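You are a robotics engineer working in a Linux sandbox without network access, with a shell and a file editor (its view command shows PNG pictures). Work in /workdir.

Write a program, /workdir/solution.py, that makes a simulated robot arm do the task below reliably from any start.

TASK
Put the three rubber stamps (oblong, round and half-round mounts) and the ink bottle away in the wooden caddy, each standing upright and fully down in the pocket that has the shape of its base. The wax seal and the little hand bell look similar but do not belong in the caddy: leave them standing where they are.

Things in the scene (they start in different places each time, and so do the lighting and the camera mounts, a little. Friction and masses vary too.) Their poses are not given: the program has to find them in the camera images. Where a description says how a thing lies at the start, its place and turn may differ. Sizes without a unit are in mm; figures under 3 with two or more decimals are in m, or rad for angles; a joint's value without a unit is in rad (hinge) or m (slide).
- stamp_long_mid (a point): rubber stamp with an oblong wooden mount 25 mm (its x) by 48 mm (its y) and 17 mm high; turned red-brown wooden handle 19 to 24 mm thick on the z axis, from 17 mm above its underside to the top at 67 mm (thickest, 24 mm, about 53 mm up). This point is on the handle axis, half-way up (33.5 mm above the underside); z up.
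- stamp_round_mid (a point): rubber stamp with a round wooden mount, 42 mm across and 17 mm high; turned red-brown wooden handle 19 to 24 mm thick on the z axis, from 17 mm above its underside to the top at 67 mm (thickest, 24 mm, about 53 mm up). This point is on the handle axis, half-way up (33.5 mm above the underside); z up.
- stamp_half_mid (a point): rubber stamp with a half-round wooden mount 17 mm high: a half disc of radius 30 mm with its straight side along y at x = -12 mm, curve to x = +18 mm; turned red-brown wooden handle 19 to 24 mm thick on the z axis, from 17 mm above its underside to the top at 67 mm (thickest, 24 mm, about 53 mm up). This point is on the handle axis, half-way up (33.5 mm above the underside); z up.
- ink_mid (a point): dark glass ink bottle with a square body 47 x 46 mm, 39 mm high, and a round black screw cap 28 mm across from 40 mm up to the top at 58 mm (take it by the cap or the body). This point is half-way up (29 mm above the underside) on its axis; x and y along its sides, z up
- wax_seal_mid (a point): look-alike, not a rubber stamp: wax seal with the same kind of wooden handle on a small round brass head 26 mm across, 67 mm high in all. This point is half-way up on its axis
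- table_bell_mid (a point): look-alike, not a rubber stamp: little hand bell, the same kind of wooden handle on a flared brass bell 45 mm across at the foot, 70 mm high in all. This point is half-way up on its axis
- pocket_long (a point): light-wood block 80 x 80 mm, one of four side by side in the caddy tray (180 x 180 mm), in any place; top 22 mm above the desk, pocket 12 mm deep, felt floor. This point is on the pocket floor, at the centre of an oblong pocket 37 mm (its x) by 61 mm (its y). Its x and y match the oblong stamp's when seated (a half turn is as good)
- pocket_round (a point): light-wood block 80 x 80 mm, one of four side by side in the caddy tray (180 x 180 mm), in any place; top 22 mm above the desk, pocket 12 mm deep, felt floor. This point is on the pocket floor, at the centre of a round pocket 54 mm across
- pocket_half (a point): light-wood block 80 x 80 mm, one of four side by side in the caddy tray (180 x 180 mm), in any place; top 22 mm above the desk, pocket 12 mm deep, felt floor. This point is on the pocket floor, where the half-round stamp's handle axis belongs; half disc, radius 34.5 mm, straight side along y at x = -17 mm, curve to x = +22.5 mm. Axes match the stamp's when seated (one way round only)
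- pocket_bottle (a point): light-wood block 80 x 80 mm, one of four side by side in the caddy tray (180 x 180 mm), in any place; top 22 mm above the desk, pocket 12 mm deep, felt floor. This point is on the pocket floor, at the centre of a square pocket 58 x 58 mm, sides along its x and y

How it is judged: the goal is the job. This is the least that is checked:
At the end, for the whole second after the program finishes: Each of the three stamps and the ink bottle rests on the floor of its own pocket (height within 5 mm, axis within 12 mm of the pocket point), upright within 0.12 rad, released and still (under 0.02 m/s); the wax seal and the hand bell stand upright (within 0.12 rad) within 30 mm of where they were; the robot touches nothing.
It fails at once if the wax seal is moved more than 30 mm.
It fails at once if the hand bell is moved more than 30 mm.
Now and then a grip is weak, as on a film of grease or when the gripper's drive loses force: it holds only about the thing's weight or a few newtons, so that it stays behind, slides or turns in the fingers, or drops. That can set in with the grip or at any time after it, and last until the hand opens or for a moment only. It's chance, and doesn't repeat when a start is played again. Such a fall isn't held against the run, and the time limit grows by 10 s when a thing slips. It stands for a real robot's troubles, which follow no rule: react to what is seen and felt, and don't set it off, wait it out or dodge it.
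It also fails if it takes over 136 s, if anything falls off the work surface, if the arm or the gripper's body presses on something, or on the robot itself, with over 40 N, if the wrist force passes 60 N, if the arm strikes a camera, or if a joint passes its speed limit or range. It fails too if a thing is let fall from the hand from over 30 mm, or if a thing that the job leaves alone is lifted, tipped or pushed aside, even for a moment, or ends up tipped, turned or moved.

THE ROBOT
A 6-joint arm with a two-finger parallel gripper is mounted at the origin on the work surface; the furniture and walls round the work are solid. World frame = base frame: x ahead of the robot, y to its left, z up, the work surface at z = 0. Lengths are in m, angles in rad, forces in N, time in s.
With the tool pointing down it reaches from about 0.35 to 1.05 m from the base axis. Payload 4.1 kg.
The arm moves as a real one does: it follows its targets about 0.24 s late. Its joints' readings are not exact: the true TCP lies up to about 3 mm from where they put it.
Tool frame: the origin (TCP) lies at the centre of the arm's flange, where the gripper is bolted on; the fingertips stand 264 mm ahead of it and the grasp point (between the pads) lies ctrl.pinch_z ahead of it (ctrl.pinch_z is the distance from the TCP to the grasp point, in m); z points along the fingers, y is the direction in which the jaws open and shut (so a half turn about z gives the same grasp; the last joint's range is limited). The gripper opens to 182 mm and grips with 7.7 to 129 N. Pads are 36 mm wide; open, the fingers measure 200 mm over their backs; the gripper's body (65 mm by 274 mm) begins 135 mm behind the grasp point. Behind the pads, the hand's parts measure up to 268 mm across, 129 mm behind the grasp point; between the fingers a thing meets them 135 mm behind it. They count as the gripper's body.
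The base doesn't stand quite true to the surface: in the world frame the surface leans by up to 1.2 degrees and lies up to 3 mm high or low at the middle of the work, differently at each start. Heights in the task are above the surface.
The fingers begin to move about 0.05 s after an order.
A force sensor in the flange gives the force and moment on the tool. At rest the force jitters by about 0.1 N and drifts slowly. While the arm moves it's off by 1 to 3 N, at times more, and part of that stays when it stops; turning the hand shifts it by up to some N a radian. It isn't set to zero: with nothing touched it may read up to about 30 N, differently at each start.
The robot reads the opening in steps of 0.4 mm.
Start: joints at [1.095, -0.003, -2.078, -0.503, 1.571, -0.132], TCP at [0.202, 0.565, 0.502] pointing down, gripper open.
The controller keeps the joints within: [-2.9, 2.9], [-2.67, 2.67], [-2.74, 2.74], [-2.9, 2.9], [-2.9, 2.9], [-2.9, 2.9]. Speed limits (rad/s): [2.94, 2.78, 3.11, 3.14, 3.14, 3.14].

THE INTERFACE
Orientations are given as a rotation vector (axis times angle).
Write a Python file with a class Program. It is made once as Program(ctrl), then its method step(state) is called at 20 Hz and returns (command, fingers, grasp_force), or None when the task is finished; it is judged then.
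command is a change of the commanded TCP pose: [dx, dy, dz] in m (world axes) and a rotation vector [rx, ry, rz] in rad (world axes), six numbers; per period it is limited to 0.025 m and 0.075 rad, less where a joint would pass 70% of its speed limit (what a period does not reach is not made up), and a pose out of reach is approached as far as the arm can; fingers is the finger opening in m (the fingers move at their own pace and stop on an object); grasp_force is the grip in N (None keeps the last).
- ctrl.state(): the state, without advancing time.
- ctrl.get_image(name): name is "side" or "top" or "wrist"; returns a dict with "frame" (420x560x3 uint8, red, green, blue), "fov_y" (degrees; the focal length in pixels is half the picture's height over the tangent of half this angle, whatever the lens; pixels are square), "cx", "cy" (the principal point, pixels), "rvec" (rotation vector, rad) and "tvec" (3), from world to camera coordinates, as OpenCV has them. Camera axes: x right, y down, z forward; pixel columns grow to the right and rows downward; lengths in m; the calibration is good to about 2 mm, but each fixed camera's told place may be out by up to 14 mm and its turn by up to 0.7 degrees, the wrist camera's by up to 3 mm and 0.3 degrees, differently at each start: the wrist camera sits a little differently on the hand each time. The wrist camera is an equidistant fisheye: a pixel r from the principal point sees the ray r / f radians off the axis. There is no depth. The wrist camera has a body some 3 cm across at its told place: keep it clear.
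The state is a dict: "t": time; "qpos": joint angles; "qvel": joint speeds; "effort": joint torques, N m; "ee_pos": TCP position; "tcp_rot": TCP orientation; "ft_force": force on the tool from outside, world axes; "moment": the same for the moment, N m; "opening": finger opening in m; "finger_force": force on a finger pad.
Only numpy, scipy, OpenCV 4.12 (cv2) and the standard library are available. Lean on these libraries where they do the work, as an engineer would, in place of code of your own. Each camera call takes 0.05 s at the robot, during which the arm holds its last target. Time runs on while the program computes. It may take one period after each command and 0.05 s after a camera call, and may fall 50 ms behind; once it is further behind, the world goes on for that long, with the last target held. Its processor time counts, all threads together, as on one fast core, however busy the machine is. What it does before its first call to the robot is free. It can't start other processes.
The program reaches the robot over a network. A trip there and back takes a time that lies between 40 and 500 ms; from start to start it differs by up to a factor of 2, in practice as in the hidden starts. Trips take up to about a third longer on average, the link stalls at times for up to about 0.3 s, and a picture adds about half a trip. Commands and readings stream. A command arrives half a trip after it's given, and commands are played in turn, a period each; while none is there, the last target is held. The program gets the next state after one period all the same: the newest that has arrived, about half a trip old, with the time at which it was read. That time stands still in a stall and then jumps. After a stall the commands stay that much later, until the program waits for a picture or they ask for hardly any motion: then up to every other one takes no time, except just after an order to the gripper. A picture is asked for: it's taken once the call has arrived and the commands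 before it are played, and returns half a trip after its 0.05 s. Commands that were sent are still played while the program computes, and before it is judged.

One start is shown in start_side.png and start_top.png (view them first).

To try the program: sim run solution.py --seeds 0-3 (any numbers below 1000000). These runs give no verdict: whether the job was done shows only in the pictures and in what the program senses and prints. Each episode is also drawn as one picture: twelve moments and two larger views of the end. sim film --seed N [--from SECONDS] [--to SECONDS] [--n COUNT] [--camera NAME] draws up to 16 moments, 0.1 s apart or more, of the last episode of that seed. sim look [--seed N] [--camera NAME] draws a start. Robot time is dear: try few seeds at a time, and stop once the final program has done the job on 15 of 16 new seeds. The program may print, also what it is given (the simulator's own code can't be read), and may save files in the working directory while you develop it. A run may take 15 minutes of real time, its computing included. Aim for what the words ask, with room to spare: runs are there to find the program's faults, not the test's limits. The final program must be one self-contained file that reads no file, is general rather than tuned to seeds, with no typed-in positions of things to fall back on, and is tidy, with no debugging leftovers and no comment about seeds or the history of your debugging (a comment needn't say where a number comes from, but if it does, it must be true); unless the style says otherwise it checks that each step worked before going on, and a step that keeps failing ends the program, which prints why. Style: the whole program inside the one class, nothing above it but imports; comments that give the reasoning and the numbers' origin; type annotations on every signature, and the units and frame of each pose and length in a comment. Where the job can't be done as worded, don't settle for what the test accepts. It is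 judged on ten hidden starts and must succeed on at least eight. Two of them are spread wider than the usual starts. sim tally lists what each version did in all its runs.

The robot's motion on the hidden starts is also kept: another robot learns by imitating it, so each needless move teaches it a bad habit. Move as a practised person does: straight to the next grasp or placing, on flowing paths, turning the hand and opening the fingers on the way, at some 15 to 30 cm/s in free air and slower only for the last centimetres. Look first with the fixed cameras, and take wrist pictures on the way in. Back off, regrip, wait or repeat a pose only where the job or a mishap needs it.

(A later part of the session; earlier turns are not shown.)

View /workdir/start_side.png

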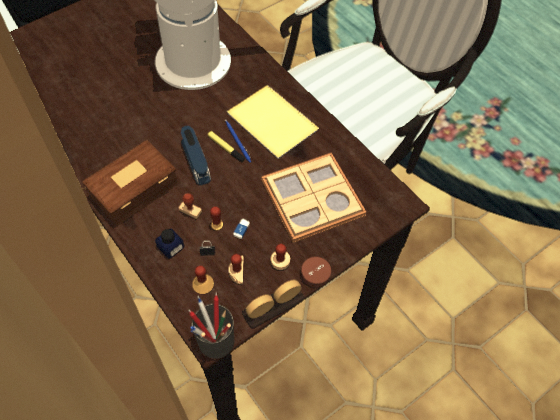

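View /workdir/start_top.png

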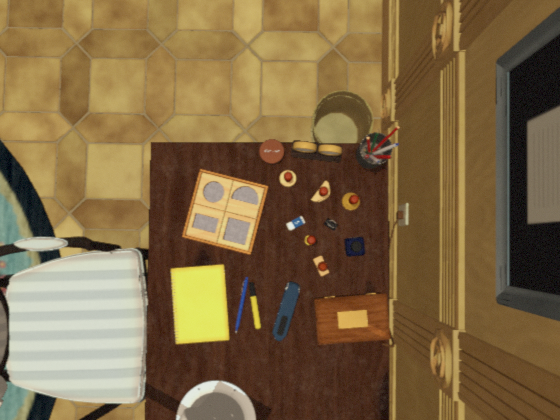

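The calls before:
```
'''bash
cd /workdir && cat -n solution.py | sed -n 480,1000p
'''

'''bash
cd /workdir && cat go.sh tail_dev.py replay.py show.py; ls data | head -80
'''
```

```text
   480	                return None
   481	            if i >= len(plan) + 25 and not retried and np.abs(self.state["qvel"]).max() < 0.02:
   482	                # The controller drops what exceeds a joint's speed; send the missing part again.
   483	                retried, self.sent = True, self.frame(self.state["ee_pos"], self.state["tcp_rot"])
   484	                start = np.r_[self.felt_frame()[:3, 3], self.hand[3:]]
   485	                for share in np.linspace(0.1, 1, 10):
   486	                    self.hand = start + share * (plan[-1] + new - start)
   487	                    yield
   488	            self.hand = plan[min(i, len(plan) - 1)] + offset
   489	            yield
   490	        if wait and np.linalg.norm(error) > 0.005:
   491	            raise self.Failure(f"the arm stays {1000 * np.linalg.norm(error):.0f} mm from where it is sent")
   492	        return None
   493	
   494	    def brake(self, plan: np.ndarray) -> Script:
   495	        """Come smoothly to rest along what is left of a plan."""
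   496	        path = np.vstack([self.hand, plan])
   497	        for at in np.cumsum([0.8, 0.6, 0.4, 0.2]):
   498	            self.hand = np.array([np.interp(at, np.arange(len(path)), axis) for axis in path.T])
   499	            yield
   500	
   501	    def close(self, thing: "Program.Thing", width: float, force: float) -> Script:
   502	        """Shut the fingers with `force` N, and check that they stop at about `width` m."""
   503	        self.opening, self.force = 0.0, force
   504	        for _ in range(30):
   505	            yield
   506	            if self.state["finger_force"] > 0.7 * force or self.state["opening"] < width - 0.006:
   507	                break
   508	        self.width = self.state["opening"]
   509	        if abs(self.width - width) > 0.006:
   510	            self.opening = self.width + 0.025
   511	            raise self.Mishap(thing, "is not between the fingers")
   512	
   513	    def holding(self) -> bool:
   514	        """Whether the fingers are still as far apart as when they gripped."""
   515	        return self.state["opening"] > self.width - 0.004
   516	
   517	    def let_go(self) -> None:
   518	        """Order the fingers open and note that the hand is empty."""
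   519	        self.opening, self.force = max(self.OPEN, self.width + 0.022), self.GRIP
   520	        self.load.held = self.load = None
   521	
   522	    def release(self) -> Script:
   523	        """Let go, and wait until the fingers are seen to part."""
   524	        self.let_go()
   525	        for _ in range(40):
   526	            yield
   527	            if self.state["opening"] > self.width + 0.002:
   528	                return
   529	        raise self.Failure("the fingers do not open")
   530	
   531	    # ------------------------------------------------------------------- planning
   532	
   533	    def crowding(self, thing: "Program.Thing", hands: np.ndarray) -> np.ndarray:
   534	        """For each hand pose at the thing, how badly it is cramped, in rad of turning worth avoiding it."""
   535	        turns = Rotation.from_euler("ZXY", np.c_[hands[:, 3], np.full(len(hands), np.pi), hands[:, 4]]).as_matrix()
   536	
   537	        def gap(points: np.ndarray) -> np.ndarray:
   538	            """Least distance (m; negative inside) from world points to the hand."""
   539	            local = np.abs((points @ turns - hands[:, None, :3] @ turns)[None] + [[[[0, 0, 0.07]]], [[[0, 0, 0.25]]]])
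   540	            # Half sizes (m, tip frame) of two boxes: the open fingers, and the body with the wrist.
   541	            beyond = local - [[[[0.018, 0.036, 0.07]]], [[[0.033, 0.137, 0.109]]]]
   542	            return (np.linalg.norm(np.maximum(beyond, 0), axis=3) + np.minimum(beyond.max(3), 0)).min((0, 2), initial=1)
   543	
   544	        def column(xy: np.ndarray, heights: tuple[float, ...]) -> np.ndarray:
   545	            return np.vstack([np.c_[xy, self.desk_z(xy) + height] for height in heights])
   546	
   547	        # Clutter is taken as 45 mm high; the pens reach 185 mm up and 75 mm out (triangulated).
   548	        near = np.vstack([self.apply(self.pose_of(other), solid.points[::3]) for other in self.things.values()
   549	                          if other is not thing for solid in other.solids]
   550	                         + [column(self.on_desk(self.overview, self.clutter, 0.02), (0.045,))])
   551	        reach = 0.07 + 0.3 * np.abs(hands[:, 4]).max()
   552	        near = near[cdist(near[:, :2], hands[::7, :2]).min(1) < reach]
   553	        pens = column(self.on_desk(self.overview, self.pen_cup, 0.08), (0.05, 0.1, 0.15, 0.185))
   554	        wall = (hands[:, 1] - 0.033 * np.abs(turns[:, 1, 0]) - 0.137 * np.abs(turns[:, 1, 1])
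   555	                - 0.36 * np.maximum(turns[:, 1, 2], 0) - self.WALL_Y)
   556	
   557	        # The arm, fitted to its joint readings: joint 5 is 316 mm behind the tips, 223 mm out from
   558	        # joint 4 at right angles to the fingers, and 79 mm left of the arm's plane. Joint 4 must
   559	        # stay 176 mm from the shoulder (at z = 312 mm), and off the desk and the arm's column.
   560	        wrist = hands[:, :3] - 0.316 * turns[:, :, 2]
   561	        radius = np.hypot(wrist[:, 0], wrist[:, 1])
   562	        slope = np.arctan2(-np.sum(turns[:, :2, 2] * wrist[:, :2], axis=1) / radius, -turns[:, 2, 2])
   563	        out = np.sqrt(np.maximum(radius ** 2 - 0.079 ** 2, 0)) - 0.223 * np.cos(slope)
   564	        up = wrist[:, 2] + 0.223 * np.sin(slope)
   565	        arm = np.minimum.reduce([np.hypot(out, up - 0.312) - 0.186, up - 0.22, out - 0.15])
   566	        # The last joint stands at the arm's heading less the yaw, and has 2.9 rad each way.
   567	        heading = np.arctan2(wrist[:, 1], wrist[:, 0]) - 0.079 / radius
   568	        last = 2.7 - 0.3 * np.abs(hands[:, 4]) - np.abs(heading - hands[:, 3])
   569	        shortfalls = [(250, 0.016 - gap(near)), (60, 0.085 - gap(pens)), (200, -wall), (300, -arm), (100, -last)]
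   570	        return sum(weight * np.maximum(shortfall, 0) for weight, shortfall in shortfalls)
   571	
   572	    def choose_yaws(self, thing: "Program.Thing") -> tuple[float, float]:
   573	        """Hand yaws (rad) for taking and for placing: little turning, and room for the hand."""
   574	        spot, seat = self.mean[thing.slot], self.seat_spot(thing)
   575	        # Handles and cap are round, so any yaw grips them; only the turn on the way is prescribed.
   576	        yaws = self.hand[3] + np.arange(-70, 71) * np.pi / 36
   577	        if thing.period:
   578	            turns = self.wrap(seat[2] - spot[2], thing.period) + thing.period * np.arange(-2, 3)
   579	        else:
   580	            turns = np.arange(-6, 7) * np.pi / 12
   581	        taking, placing = (
   582	            self.crowding(thing, np.c_[np.full((len(yaws), 3), self.standing(where, height)[:3, 3]), yaws, 0 * yaws])
   583	            for where, height in ((spot, thing.rest + self.grip_height(thing)),
   584	                                  (seat, self.FLOOR + self.grip_height(thing))))
   585	        cost = ((taking + 0.7 * np.abs(yaws - self.hand[3]))[:, None] + np.abs(turns)
   586	                + np.interp(yaws[:, None] + turns, yaws, placing, left=1e3, right=1e3))
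   587	        i, j = np.unravel_index(np.argmin(cost), cost.shape)
   588	        return yaws[i], yaws[i] + turns[j]
   589	
   590	    def route(self, goal: np.ndarray, height: float, bend: float = 0.0, arrival: float = 0.035) -> np.ndarray:
   591	        """Hand poses, one per period, from here to the goal: up, across at world z `height` (m), down.
   592	
   593	        The corners are rounded and the turn is made on the way. `bend` (m) bows the path to its left.
   594	        """
   595	        start, u = self.hand, np.linspace(0, 1, 40)
   596	        span = goal[:2] - start[:2]
   597	        length = max(np.linalg.norm(span), 1e-6)
   598	        ends = np.array([start[2], goal[2]])
   599	        high = np.maximum(height, ends)                     # world z over the start and over the goal
   600	        # Parabolic corners up to 45 mm high and 70 mm long have the hand within 10 mm of full
   601	        # height by the time it has gone the 20 mm to the closest neighbour.
   602	        rise, run = np.minimum(high - ends, 0.045), min(0.07 / length, 0.5)
   603	        across = np.r_[0 * u, run * u ** 2, run + (1 - 2 * run) * u, 1 - run * (1 - u) ** 2, 1 + 0 * u]
   604	        below = np.r_[np.linspace(high[0] - ends[0], rise[0], 40), rise[0] * (1 - u) ** 2, 0 * u,
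   605	                      rise[1] * u ** 2, np.linspace(rise[1], high[1] - ends[1], 40)]
   606	        bow = bend * np.sin(np.pi * across)[:, None] * [-span[1], span[0]] / length
   607	        level = high[0] + (high[1] - high[0]) * self.ease(across)
   608	        path = np.c_[start[:2] + across[:, None] * span + bow, level - below]
   609	        distance = np.r_[0, np.cumsum(np.linalg.norm(np.diff(path, axis=0), axis=1) + 1e-7)]
   610	        share = np.clip((distance - distance[40]) / (distance[159] - distance[40]), 0, 1)
   611	        share = (share + self.ease(share)) / 2
   612	        return self.timed(np.c_[path, start[3:] + share[:, None] * (goal[3:] - start[3:])], self.SPEED, arrival)
   613	
   614	    def line(self, goal: np.ndarray, speed: float = SPEED, arrival: float = 0.035) -> np.ndarray:
   615	        """Hand poses, one per period, straight from here to the goal."""
   616	        return self.timed(np.array([self.hand, goal]), speed, arrival)
   617	
   618	    def timed(self, path: np.ndarray, speed: float, arrival: float) -> np.ndarray:
   619	        """Resample a path of hand poses to one per period, at up to `speed`, ending at `arrival` (m/s)."""
   620	        # Turns count as lengths: yaw such that top speed is top turn rate, pitch by the arc of the
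   621	        # wrist, 0.4 m behind the tips.
   622	        weights = np.array([1, 1, 1, self.SPEED / self.TURN_RATE, 0.4])
   623	        distance = np.r_[0, np.cumsum(np.linalg.norm(np.diff(path, axis=0) * weights, axis=1) + 1e-7)]
   624	        s = np.linspace(0, distance[-1], 200)
   625	        path = np.stack([np.interp(s, distance, axis) for axis in path.T], 1)
   626	        direction = gaussian_filter1d(np.gradient(path[:, :3], s, axis=0), 2, axis=0, mode="nearest")
   627	        curvature = np.linalg.norm(np.gradient(direction, s, axis=0), axis=1) + 1e-6
   628	        limit = np.minimum(np.sqrt(self.ACCELERATION / curvature), arrival + 4 * (s[-1] - s)).clip(0, speed)
   629	        limit[0] = 0.01
   630	        # The squared speed may change by twice the acceleration per length, going either way.
   631	        gain = 2 * self.ACCELERATION * s
   632	        squared = np.minimum(np.minimum.accumulate(limit ** 2 - gain) + gain,
   633	                             np.minimum.accumulate((limit ** 2 + gain)[::-1])[::-1] - gain)
   634	        pace = np.sqrt(np.maximum(squared, 1e-4))
   635	        clock = np.r_[0, np.cumsum(2 * np.diff(s) / (pace[1:] + pace[:-1]))]
   636	        ticks = np.linspace(0, clock[-1], int(np.ceil(clock[-1] / self.PERIOD)) + 1)[1:]
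   637	        return np.stack([np.interp(ticks, clock, axis) for axis in path.T], 1)
   638	
   639	    @staticmethod
   640	    def ease(share: Any) -> Any:
   641	        """Smooth step from 0 to 1."""
   642	        share = np.clip(share, 0, 1)
   643	        return share * share * (3 - 2 * share)
   644	
   645	    # ------------------------------------------------------------------- the survey
   646	
   647	    def survey(self, view: "Program.View") -> None:
   648	        """Find the desk, the caddy, the six things, the pen cup and the clutter in the top picture."""
   649	        brown = np.uint8(cv2.blur(view.maps["desk"], (5, 5)) > 0.6)
   650	        brown = cv2.morphologyEx(brown, cv2.MORPH_OPEN, np.ones((9, 9)))
   651	        border = max(cv2.findContours(brown, cv2.RETR_EXTERNAL, cv2.CHAIN_APPROX_SIMPLE)[0], key=cv2.contourArea)
   652	        desk = cv2.fillConvexPoly(np.zeros_like(brown), cv2.convexHull(border), 1)
   653	        # Things near the edge lean out over it in the picture, the tall pen cup most.
   654	        on_top, near_top = (cv2.dilate(desk, np.ones((n, n))) for n in (11, 41))
   655	        scale = view.matrix[0, 0] / view.pose[2, 3]         # pixels per m on the desk
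   656	        self.find_caddy(view, on_top, scale)
   657	
   658	        # The pen cup is the large dark grey patch with red in it; its pens are not knobs.
   659	        black, red = (cv2.GaussianBlur(view.maps[c] * near_top, (0, 0), 0.022 * scale) for c in ("black", "red"))
   660	        self.pen_cup = cv2.minMaxLoc(black * np.minimum(red, black / 4))[3]     # pixel
   661	        knobs = self.peaks(view.maps["red"] * on_top, 0.024 * scale, 9)
   662	        knobs = self.on_desk(view, knobs[np.linalg.norm(knobs - self.pen_cup, axis=1) > 0.05 * scale], 0.05)
   663	        glass = self.on_desk(view, self.peaks(view.maps["blue"] * on_top, 0.06 * scale, 4), 0.03)
   664	        handled = [thing for thing in self.things.values() if thing is not self.bottle]
   665	        for things, places in ((handled, knobs), ([self.bottle], glass)):
   666	            if len(places) < len(things):
   667	                raise self.Failure("the top picture does not show all the stamps, look-alikes and bottle")
   668	            # Each thing is tried at each place and yaw; the names are then shared out as fits best.
   669	            fits = [[max(((self.evidence(view, thing.solids, self.standing(np.r_[xy, yaw])), *xy, yaw)
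   670	                          for yaw in np.arange(0, max(thing.period, 0.1), np.pi / 12)))
   671	                     for xy in places] for thing in things]
   672	            for i, j in zip(*linear_sum_assignment(np.array(fits)[:, :, 0], maximize=True)):
   673	                self.forget(things[i].slot, fits[i][j][1:], [0.05, 0.05, 0.3])
   674	        for thing in [self.caddy, *self.things.values()]:
   675	            if not self.track(view, thing, reach=0.008):
   676	                raise self.Failure(f"the {thing.name} is not recognised in the top picture")
   677	
   678	        # Whatever else is not desk-coloured is clutter. Its outlines, and places on bare desk
   679	        # 45 mm from it, are kept as pixels, since the camera's error is learnt only later.
   680	        things = cv2.dilate(np.uint8(self.cover(view) > -0.5), np.ones((7, 7)))
   681	        tray = self.polygon(view, self.caddy.solids[0], np.linalg.inv(self.camera_pose(view)) @ self.pose_of(self.caddy))
   682	        other = cv2.morphologyEx(np.uint8(view.maps["desk"] < 0.5) * desk * (1 - things), cv2.MORPH_OPEN, np.ones((3, 3)))
   683	        room = cv2.distanceTransform(desk * (1 - other), cv2.DIST_L2, 3)
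   684	        self.bare = 8 * np.argwhere(room[::8, ::8] > 0.045 * scale)[:, ::-1]
   685	        other *= 1 - cv2.dilate(cv2.fillPoly(np.zeros_like(desk), [tray], 1), np.ones((7, 7)))
< truncated lines 207-301 >
...      The search reaches `reach` m, or as far as the filter is unsure. Returns whether the
   781	        picture bore the fit out; if it did not, the filter stays as it was.
   782	        """
   783	        solids = self.fingers(view.opening) if thing is None else thing.solids
   784	        before, size = self.mean.copy(), len(self.mean)
   785	        # Each solid may also look shifted (0.3 pixel) and grown or shrunk (0.7 pixel) by itself.
   786	        prior = np.diag(np.r_[np.zeros(size), np.tile([0.3, 0.3, 0.7], len(solids)) ** -2.0])
   787	        prior[:size, :size] = np.linalg.inv(self.cov)
   788	        change = np.zeros(len(prior))
   789	        for turn in range(3):
   790	            if turn < 2:
   791	                cover = self.cover(view)
   792	            pose, eye = self.hand_in(view) if thing is None else self.pose_of(thing), self.camera_pose(view)
   793	            edges = [self.edge_points(view, solid, pose, cover) for solid in solids]
   794	            points, _, normals, across = (np.vstack(part) for part in zip(*edges))
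   795	            if len(points) < 15:
   796	                self.mean = before
   797	                return False
   798	            # How far each outline point moves along its normal (pixels) with each unknown.
   799	            owner = np.repeat(np.arange(len(solids)), [len(edge[0]) for edge in edges])
   800	            rows = np.zeros((len(points), len(prior)))
   801	            rows[:, self.CAMERAS[view.camera]] = -across
   802	            rows[np.arange(len(points))[:, None], size + 3 * owner[:, None] + [0, 1, 2]] = np.c_[normals, 1 + 0 * owner]
   803	            if thing is not None:
   804	                shift = across[:, :3] @ eye[:3, :3].T
   805	                spin = np.cross(self.apply(eye, points) - pose[:3, 3], shift)
   806	                rows[:, self.SHOT] = -across
   807	                rows[:, thing.slot] = np.c_[shift[:, :2], spin[:, 2] * (thing.period > 0)]
   808	                rows[:, self.DESK] = (shift[:, 2:] * np.r_[1, pose[:2, 3] - self.desk_origin]
   809	                                      + np.c_[0 * owner, -spin[:, 1], spin[:, 0]])
   810	            jump = np.zeros(2)
   811	            if turn == 0:
   812	                spread = np.sqrt(np.sum(rows[:, :size] @ self.cov * rows[:, :size], axis=1).max())
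   813	                scale = view.matrix[0, 0] / np.linalg.norm(pose[:3, 3] - eye[:3, 3])
   814	                jump = self.best_jump(view, solids, edges, min(reach * scale if reach else 3.5 * spread, 45))
   815	            offset, strength = self.edge_offsets(view, solids, edges, jump)
   816	            wanted = offset + normals @ jump + rows[:, :size] @ change[:size]
   817	            change, information, good = self.solve(prior, rows, wanted, offset, strength)
   818	            self.mean = before + change[:size]
   819	        # A tilted thing fits one of its two solids only. Full pockets hide much of the caddy.
   820	        shares = [good[owner == i].mean() for i in range(len(solids)) if np.sum(owner == i) > 8]
   821	        self.quality = np.round(shares, 2).tolist()
   822	        self.last_fit = change[size:]
   823	        if good.mean() < 0.6 or (thing is not self.caddy and min(shares, default=0) < 0.35):
   824	            self.mean = before
   825	            return False
   826	        self.cov = np.linalg.inv(information)[:size, :size]
   827	        return True
   828	
   829	    def refit(self, views: list["Program.View"], thing: "Program.Thing", guess: np.ndarray,
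   830	              spread: np.ndarray) -> tuple[np.ndarray, float]:
   831	        """Fit a thing's world pose in all six ways, outside the filter.
   832	
   833	        `spread` is how far the guess may be out: a shift (m) and a turn (rad) in the thing's frame.
   834	        Returns the pose and the share of its outline that the pictures bear out.
   835	        """
   836	        prior = np.diag(np.r_[spread, np.full(len(thing.solids), 0.7)] ** -2.0)
   837	        change, pose = np.zeros(len(prior)), guess
   838	        for _ in range(5):
   839	            rows, found = [], []
   840	            for view in views:
   841	                cover, eye = self.cover(view, thing, pose), np.linalg.inv(pose) @ self.camera_pose(view)
   842	                edges = [self.edge_points(view, solid, pose, cover) for solid in thing.solids]
   843	                for i, (points, _, _, across) in enumerate(edges):
   844	                    shift = across[:, :3] @ eye[:3, :3].T
   845	                    growth = np.tile(np.eye(len(edges))[i], (len(points), 1))
   846	                    rows.append(np.c_[shift, np.cross(self.apply(eye, points), shift), growth])
   847	                found.append(self.edge_offsets(view, thing.solids, edges, np.zeros(2)))
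   848	            rows, (offset, strength) = np.vstack(rows), np.hstack(found)
   849	            if len(rows) < 15:
   850	                return guess, 0.0
   851	            rows[:, 5] *= thing.period > 0
   852	            change, _, good = self.solve(prior, rows, offset + rows[:, :6] @ change[:6], offset, strength)
   853	            pose = guess @ self.frame(change[:3], change[3:6])
   854	        return pose, float(good.mean())
   855	
   856	    @staticmethod
   857	    def solve(prior: np.ndarray, rows: np.ndarray, wanted: np.ndarray, offset: np.ndarray,
   858	              strength: np.ndarray) -> tuple[np.ndarray, np.ndarray, np.ndarray]:
   859	        """Least squares for `rows @ change = wanted` (pixels) under a prior information matrix.
   860	
   861	        Returns the change, the information after it, and which points lie on a clear edge.
   862	        """
   863	        miss = offset / 2
   864	        for _ in range(3):
   865	            # Edges are good to 0.7 pixel; Cauchy weights drop the points that found another edge.
   866	            weight = np.clip(2 * strength - 0.4, 0, 1) / (1 + miss ** 2) / 0.7 ** 2
   867	            information = prior + rows.T @ (rows * weight[:, None])
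   868	            change = np.linalg.solve(information, rows.T @ (weight * wanted))
   869	            miss = wanted - rows @ change
   870	        return change, information, (strength > 0.3) & (np.abs(miss) < 1.5)
   871	
   872	    def edge_points(self, view: "Program.View", solid: "Program.Solid", pose: np.ndarray,
   873	                    cover: np.ndarray) -> tuple[np.ndarray, ...]:
   874	        """Unhidden outline points of a solid at a world pose, about 3 pixels apart.
   875	
   876	        Returns their camera-frame places (m), pixels, outward normals, and how they move along
   877	        those normals (pixels) with a shift and a turn in the camera's frame.
   878	        """
   879	        corners = self.outline(view, solid, np.linalg.inv(self.camera_pose(view)) @ pose)
   880	        corners = np.vstack([corners, corners[:1]])
   881	        run = np.r_[0, np.cumsum(np.linalg.norm(np.diff(self.project(view, corners)[0], axis=0), axis=1))]
   882	        stops = np.linspace(0, run[-1], int(np.clip(run[-1] / 3, 16, 80)), endpoint=False)
   883	        points = np.stack([np.interp(stops, run, axis) for axis in corners.T], 1)
   884	        pixels, slope = self.project(view, points)
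   885	        along = np.roll(pixels, -1, 0) - np.roll(pixels, 1, 0)
   886	        normals = along[:, ::-1] * [1, -1] / (np.linalg.norm(along, axis=1)[:, None] + 1e-9)
   887	        normals *= np.sign(np.sum(normals * (pixels - pixels.mean(0))))
   888	        # A point counts as hidden within 3.5 mm of anything higher, or of the picture's edge.
   889	        margin = 0.0035 * view.matrix[0, 0] / np.linalg.norm(points[0]) * np.array([[1, 0], [0, 1], [-1, 0], [0, -1]])
   890	        above = cv2.remap(cover, np.float32(pixels[:, None] + margin), None, cv2.INTER_NEAREST, borderValue=1).max(1)
   891	        seen = above < self.apply(pose, solid.points)[:, 2].max() + 0.003
   892	        return points[seen], pixels[seen], normals[seen], np.einsum("ni,nij->nj", normals, slope)[seen]
   893	
   894	    @staticmethod
   895	    def sample(image: np.ndarray, pixels: np.ndarray) -> np.ndarray:
   896	        """Bilinear samples of an image at a 2-D array of pixels, which may be empty."""
   897	        if pixels.size == 0:
   898	            return np.zeros(pixels.shape[:2])
   899	        return cv2.remap(image, pixels.astype(np.float32), None, cv2.INTER_LINEAR)
   900	
   901	    def best_jump(self, view: "Program.View", solids: list, edges: list, reach: float) -> np.ndarray:
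   902	        """The shift of up to `reach` pixels that lays the solids' outlines best on their edges."""
   903	        steps = np.arange(-12, 13) * max(reach / 12, 0.25)
   904	        jumps = np.stack(np.meshgrid(steps, steps), -1).reshape(-1, 2)
   905	        contrast = np.zeros(len(jumps))
   906	        for solid, (_, pixels, normals, _) in zip(solids, edges):
   907	            image, places = view.maps[solid.colour], pixels[::2] + jumps[:, None]
   908	            step = max(2.0, reach / 12) * normals[::2]
   909	            # Of jumps that fit equally well the smallest is the likeliest.
   910	            contrast += np.sum(self.sample(image, places - step) - self.sample(image, places + step)
   911	                               - 1e-3 * np.linalg.norm(jumps, axis=1)[:, None], axis=1)
   912	        return jumps[np.argmax(contrast)]
   913	
   914	    def edge_offsets(self, view: "Program.View", solids: list, edges: list, jump: np.ndarray) -> np.ndarray:
   915	        """Two rows: pixels along each point's normal to where its colour falls off, and that fall."""
   916	        steps = np.arange(-6, 6.1, 0.5)
   917	        profile = np.vstack([self.sample(view.maps[solid.colour], (pixels + jump)[:, None] + normals[:, None] * steps[:, None])
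   918	                             for solid, (_, pixels, normals, _) in zip(solids, edges)])
   919	        fall = np.maximum(-gaussian_filter1d(profile, 1.5, axis=1, order=1, mode="nearest"), 0)
   920	        peak = np.argmax(fall * np.exp(-(steps / 5) ** 2), axis=1)
   921	        fall *= np.abs(steps - steps[peak][:, None]) <= 1.5
   922	        return np.array([fall @ steps / (fall.sum(1) + 1e-6), fall.sum(1)])
   923	
   924	    def evidence(self, view: "Program.View", solids: list, pose: np.ndarray) -> float:
   925	        """Pixels of the right colour against those of the wrong, under solids at a world pose."""
   926	        pose = np.linalg.inv(self.camera_pose(view)) @ pose
   927	        polygons = [self.polygon(view, solid, pose) for solid in solids]
   928	        low = np.maximum(np.vstack(polygons).min(0), 0)
   929	        high = np.maximum(np.vstack(polygons).max(0) + 1, low)
   930	        patches = [view.maps[solid.colour][low[1]:high[1], low[0]:high[0]] for solid in solids]
   931	        if patches[0].size == 0:
   932	            return 0.0
   933	        owner = np.full(patches[0].shape, 255, np.uint8)
   934	        for i in np.argsort([-np.linalg.norm(self.apply(pose, solid.points).mean(0)) for solid in solids]):
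   935	            cv2.fillPoly(owner, [polygons[i] - low], int(i))
   936	        return sum(float((2.5 * patch[owner == i] - 1).sum()) for i, patch in enumerate(patches))
   937	
   938	    def cover(self, view: "Program.View", special: "Program.Thing | None" = None,
   939	              pose: np.ndarray | None = None) -> np.ndarray:
   940	        """Image of the world z (m) of the highest solid at each pixel, or -1 where there is none.
   941	
   942	        The `special` thing is drawn at the given world pose, or left out if there is none.
   943	        """
   944	        poses = {thing: self.pose_of(thing) if thing.held is None else self.hand_in(view) @ thing.held
   945	                 for thing in self.things.values()} | ({special: pose} if special else {})
   946	        parts = [(at, solid) for thing, at in poses.items() if at is not None for solid in thing.solids]
   947	        if view.camera == "wrist":
   948	            parts += [(self.hand_in(view), finger) for finger in self.fingers(view.opening)]
   949	        tops = [self.apply(at, solid.points)[:, 2].max() for at, solid in parts]
   950	        to_camera = np.linalg.inv(self.camera_pose(view))
   951	        image = np.full(view.maps["red"].shape, -1, np.float32)
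   952	        for i in np.argsort(tops):
   953	            at, solid = to_camera @ parts[i][0], parts[i][1]
   954	            if self.apply(at, solid.points)[:, 2].min() > 0.05:     # m in front of the camera
   955	                cv2.fillPoly(image, [self.polygon(view, solid, at)], tops[i])
   956	        return image
   957	
   958	    # ------------------------------------------------------------------- geometry
   959	
   960	    @staticmethod
   961	    def frame(position: Any, turn: Any = (0, 0, 0)) -> np.ndarray:
   962	        """Pose from a position (m) and a rotation vector (rad)."""
   963	        pose = np.eye(4)
   964	        pose[:3, :3] = cv2.Rodrigues(np.array(turn, float))[0]
   965	        pose[:3, 3] = position
   966	        return pose
   967	
   968	    @staticmethod
   969	    def apply(pose: np.ndarray, points: np.ndarray) -> np.ndarray:
   970	        """Points (m) carried from a pose's own frame into its parent frame."""
   971	        return points @ pose[:3, :3].T + pose[:3, 3]
   972	
   973	    @staticmethod
   974	    def wrap(angle: float, period: float) -> float:
   975	        """The angle (rad) brought to within half a period of zero."""
   976	        return (angle + period / 2) % period - period / 2
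   977	
   978	    def hand_frame(self, hand: np.ndarray) -> np.ndarray:
   979	        """World pose of the tip frame for a hand pose."""
   980	        return self.frame(hand[:3], Rotation.from_euler("ZXY", [hand[3], np.pi, hand[4]]).as_rotvec())
   981	
   982	    def felt_frame(self) -> np.ndarray:
   983	        """World pose of the tip frame as the joints last reported it."""
   984	        return self.frame(self.state["ee_pos"], self.state["tcp_rot"]) @ self.frame([0, 0, self.TIPS])
   985	
   986	    def hand_in(self, view: "Program.View") -> np.ndarray:
   987	        """World pose of the tip frame when a wrist picture was taken."""
   988	        shot = self.mean[self.SHOT]
   989	        return view.pose @ self.frame(shot[:3], shot[3:]) @ self.tips_in_camera
   990	
   991	    def camera_pose(self, view: "Program.View") -> np.ndarray:
   992	        """World pose of a view's camera with its estimated error taken out."""
   993	        error = self.mean[self.CAMERAS[view.camera]] + self.mean[self.SHOT]
   994	        return view.pose @ self.frame(error[:3], error[3:])
   995	
   996	    def desk_z(self, xy: np.ndarray) -> Any:
   997	        """World z (m) of the desk under world x, y."""
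   998	        desk = self.mean[self.DESK]
   999	        return desk[0] + (xy[..., :2] - self.desk_origin) @ desk[1:]
  1000
```

```text
#!/bin/bash
# usage: go.sh seeds  -- runs the logging build
cd /workdir
if [ -f part_vision.py ]; then cat part_vision.py part_motion.py > solution.py; fi
cat solution.py ${2:-/dev/null} tail_dev.py > dev.py
sim run dev.py --seeds $1 > last.txt
python3 - <<'P'
import re,os
seed=None
for l in open('last.txt'):
    m=re.match(r'seed (\d+):',l)
    if m: seed=int(m[1])
    m=re.search(r'LOG (\S+)',l)
    if m: os.rename(m[1],'data/ep_%d.pkl'%seed)
    elif 'printed:' not in l: print(l,end='')
P


import pickle as _pk, time as _time, os as _os
_Base = Program
class _Ctrl:
    def __init__(s, c, p): s.c = c; s.p = p; s.pinch_z = c.pinch_z
    def state(s): return s.c.state()
    def get_image(s, n):
        d = s.c.get_image(n); s.p._pics.append((n, len(s.p._log), d)); return d
class Program(_Base):
    def __init__(self, ctrl):
        self._log = []; self._holds = []; self._pics = []; self._notes = []; self._snap = []
        super().__init__(_Ctrl(ctrl, self))
    def track(self, view, thing, reach=None):
        self.quality = None
        ok = super().track(view, thing, reach)
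        self._notes.append((len(self._pics) - 1, thing.name if thing else 'fingers', ok, self.quality, self.mean.copy()))
        self._snap.append({n: (t.rest, t.held, t.fallen) for n, t in self.things.items()})
        return ok
    def check_hold(self, view, thing):
        r = super().check_hold(view, thing); self._holds.append(tuple(map(float, self.last_hold))); return r
    def search(self, views, thing):
        self.last_found = None
        r = super().search(views, thing); print('search', self.last_found, None if r is None else np.round(r[:3, 2:].T, 3).tolist()); return r
    def step(self, state):
        t0 = _time.process_time()
        try: r = super().step(state)
        except Exception:
            import traceback; print(traceback.format_exc()); r = None
        self._log.append((state, self.hand.copy(), self.opening, _time.process_time() - t0))
        if r is None:
            fn = '/workdir/data/run_%d_%d.pkl' % (_time.time() * 1000, _os.getpid())
            _pk.dump((self._log, self._pics, self._notes, self._snap), open(fn, 'wb')); print('holds', self._holds); print('LOG', fn)
        return r
import pickle,glob,sys,numpy as np,cv2
np.set_printoptions(precision=2,suppress=True,linewidth=220)
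from solution import Program
def replay(f,P=Program,hook=None):
    log,pics,notes,snap=pickle.load(open(f,'rb'))
    class C:
        def state(s): return log[0][0]
    p=P(C());p.tips_in_camera=np.linalg.inv(p.make_view('wrist',pics[0][2],.18).pose)@p.felt_frame()
    p.survey(p.make_view('top',pics[1][2],.18));cur=1;out=[]
    for (k,name,ok,q,m),sn in zip(notes,snap):
        if k<=1: continue
        for n,t in p.things.items():
            if sn[n][0]!=t.rest: p.forget(t.slot,p.seat_spot(t),[.003,.003,.1])
            t.rest,t.held=sn[n][:2]
        if k!=cur: cur=k;v=p.make_view(pics[k][0],pics[k][2],log[pics[k][1]][0]['opening'])
        t=None if name=='fingers' else p.caddy if name=='caddy' else p.things[name]
        p.quality=None;b=p.mean.copy();ci=np.linalg.inv(p.cov);r=p.track(v,t)
        d=p.mean-b
        out.append((k,name,ok,r,p.quality,p.last_fit.copy() if r else None,d@ci@d,p.mean[p.SHOT].copy()))
        if hook: hook(p,v,pics[k][2]['frame'],out[-1])
    return p,out
if __name__=='__main__':
    for f in sorted(glob.glob('data/ep_*.pkl')):
        if f.endswith('_0.pkl'): continue
        p,out=replay(f)
        print(f,'wrist',p.mean[:6]*1e3,'desk',p.mean[p.DESK]*1e3)
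        for o in out:
            if o[4] and (not o[3] or min(o[4])<0.7): print('     ',o[:5])
import pickle,sys,numpy as np,cv2
np.set_printoptions(precision=1,suppress=True,linewidth=220)
seed=int(sys.argv[1]);log,pics,notes,*_=pickle.load(open('data/ep_%d.pkl'%seed,'rb'))
for k,name,ok,q,m in notes: print(k,pics[k][0],'%.1f'%log[min(pics[k][1],len(log)-1)][0]['t'],name,ok,q,'wrist',m[:6]*1e3,'desk',m[18:21]*1e3,'caddy',m[-3:]*1e3)
sel=[int(a) for a in sys.argv[2:]] or range(1,len(pics))
a=[]
for i in sel:
    im=pics[i][2]['frame'][:300].copy() if pics[i][0]=='wrist' else pics[i][2]['frame'][100:400].copy();cv2.putText(im,str(i),(5,20),0,.7,(0,255,0),2);a.append(im)
n=3 if len(a)>4 else 2
a+=[0*a[0]]*n
im=np.vstack([np.hstack(a[i:i+n]) for i in range(0,len(a)-n,n)])
cv2.imwrite('o.png',cv2.resize(im,None,fx=3/n,fy=3/n)[...,::-1])
ep_10.pkl
ep_11.pkl
ep_12.pkl
ep_13.pkl
ep_6.pkl
ep_7.pkl
ep_8.pkl
ep_9.pkl
p1_1799223199109.pkl
start_000.pkl
start_001.pkl
start_002.pkl
start_003.pkl
start_004.pkl
start_005.pkl
start_006.pkl
start_007.pkl
start_008.pkl
start_009.pkl
start_010.pkl
start_011.pkl
start_012.pkl
start_013.pkl
start_014.pkl
start_015.pkl
start_016.pkl
start_017.pkl
start_018.pkl
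start_019.pkl
start_020.pkl
start_021.pkl
start_022.pkl
start_023.pkl
v1
```

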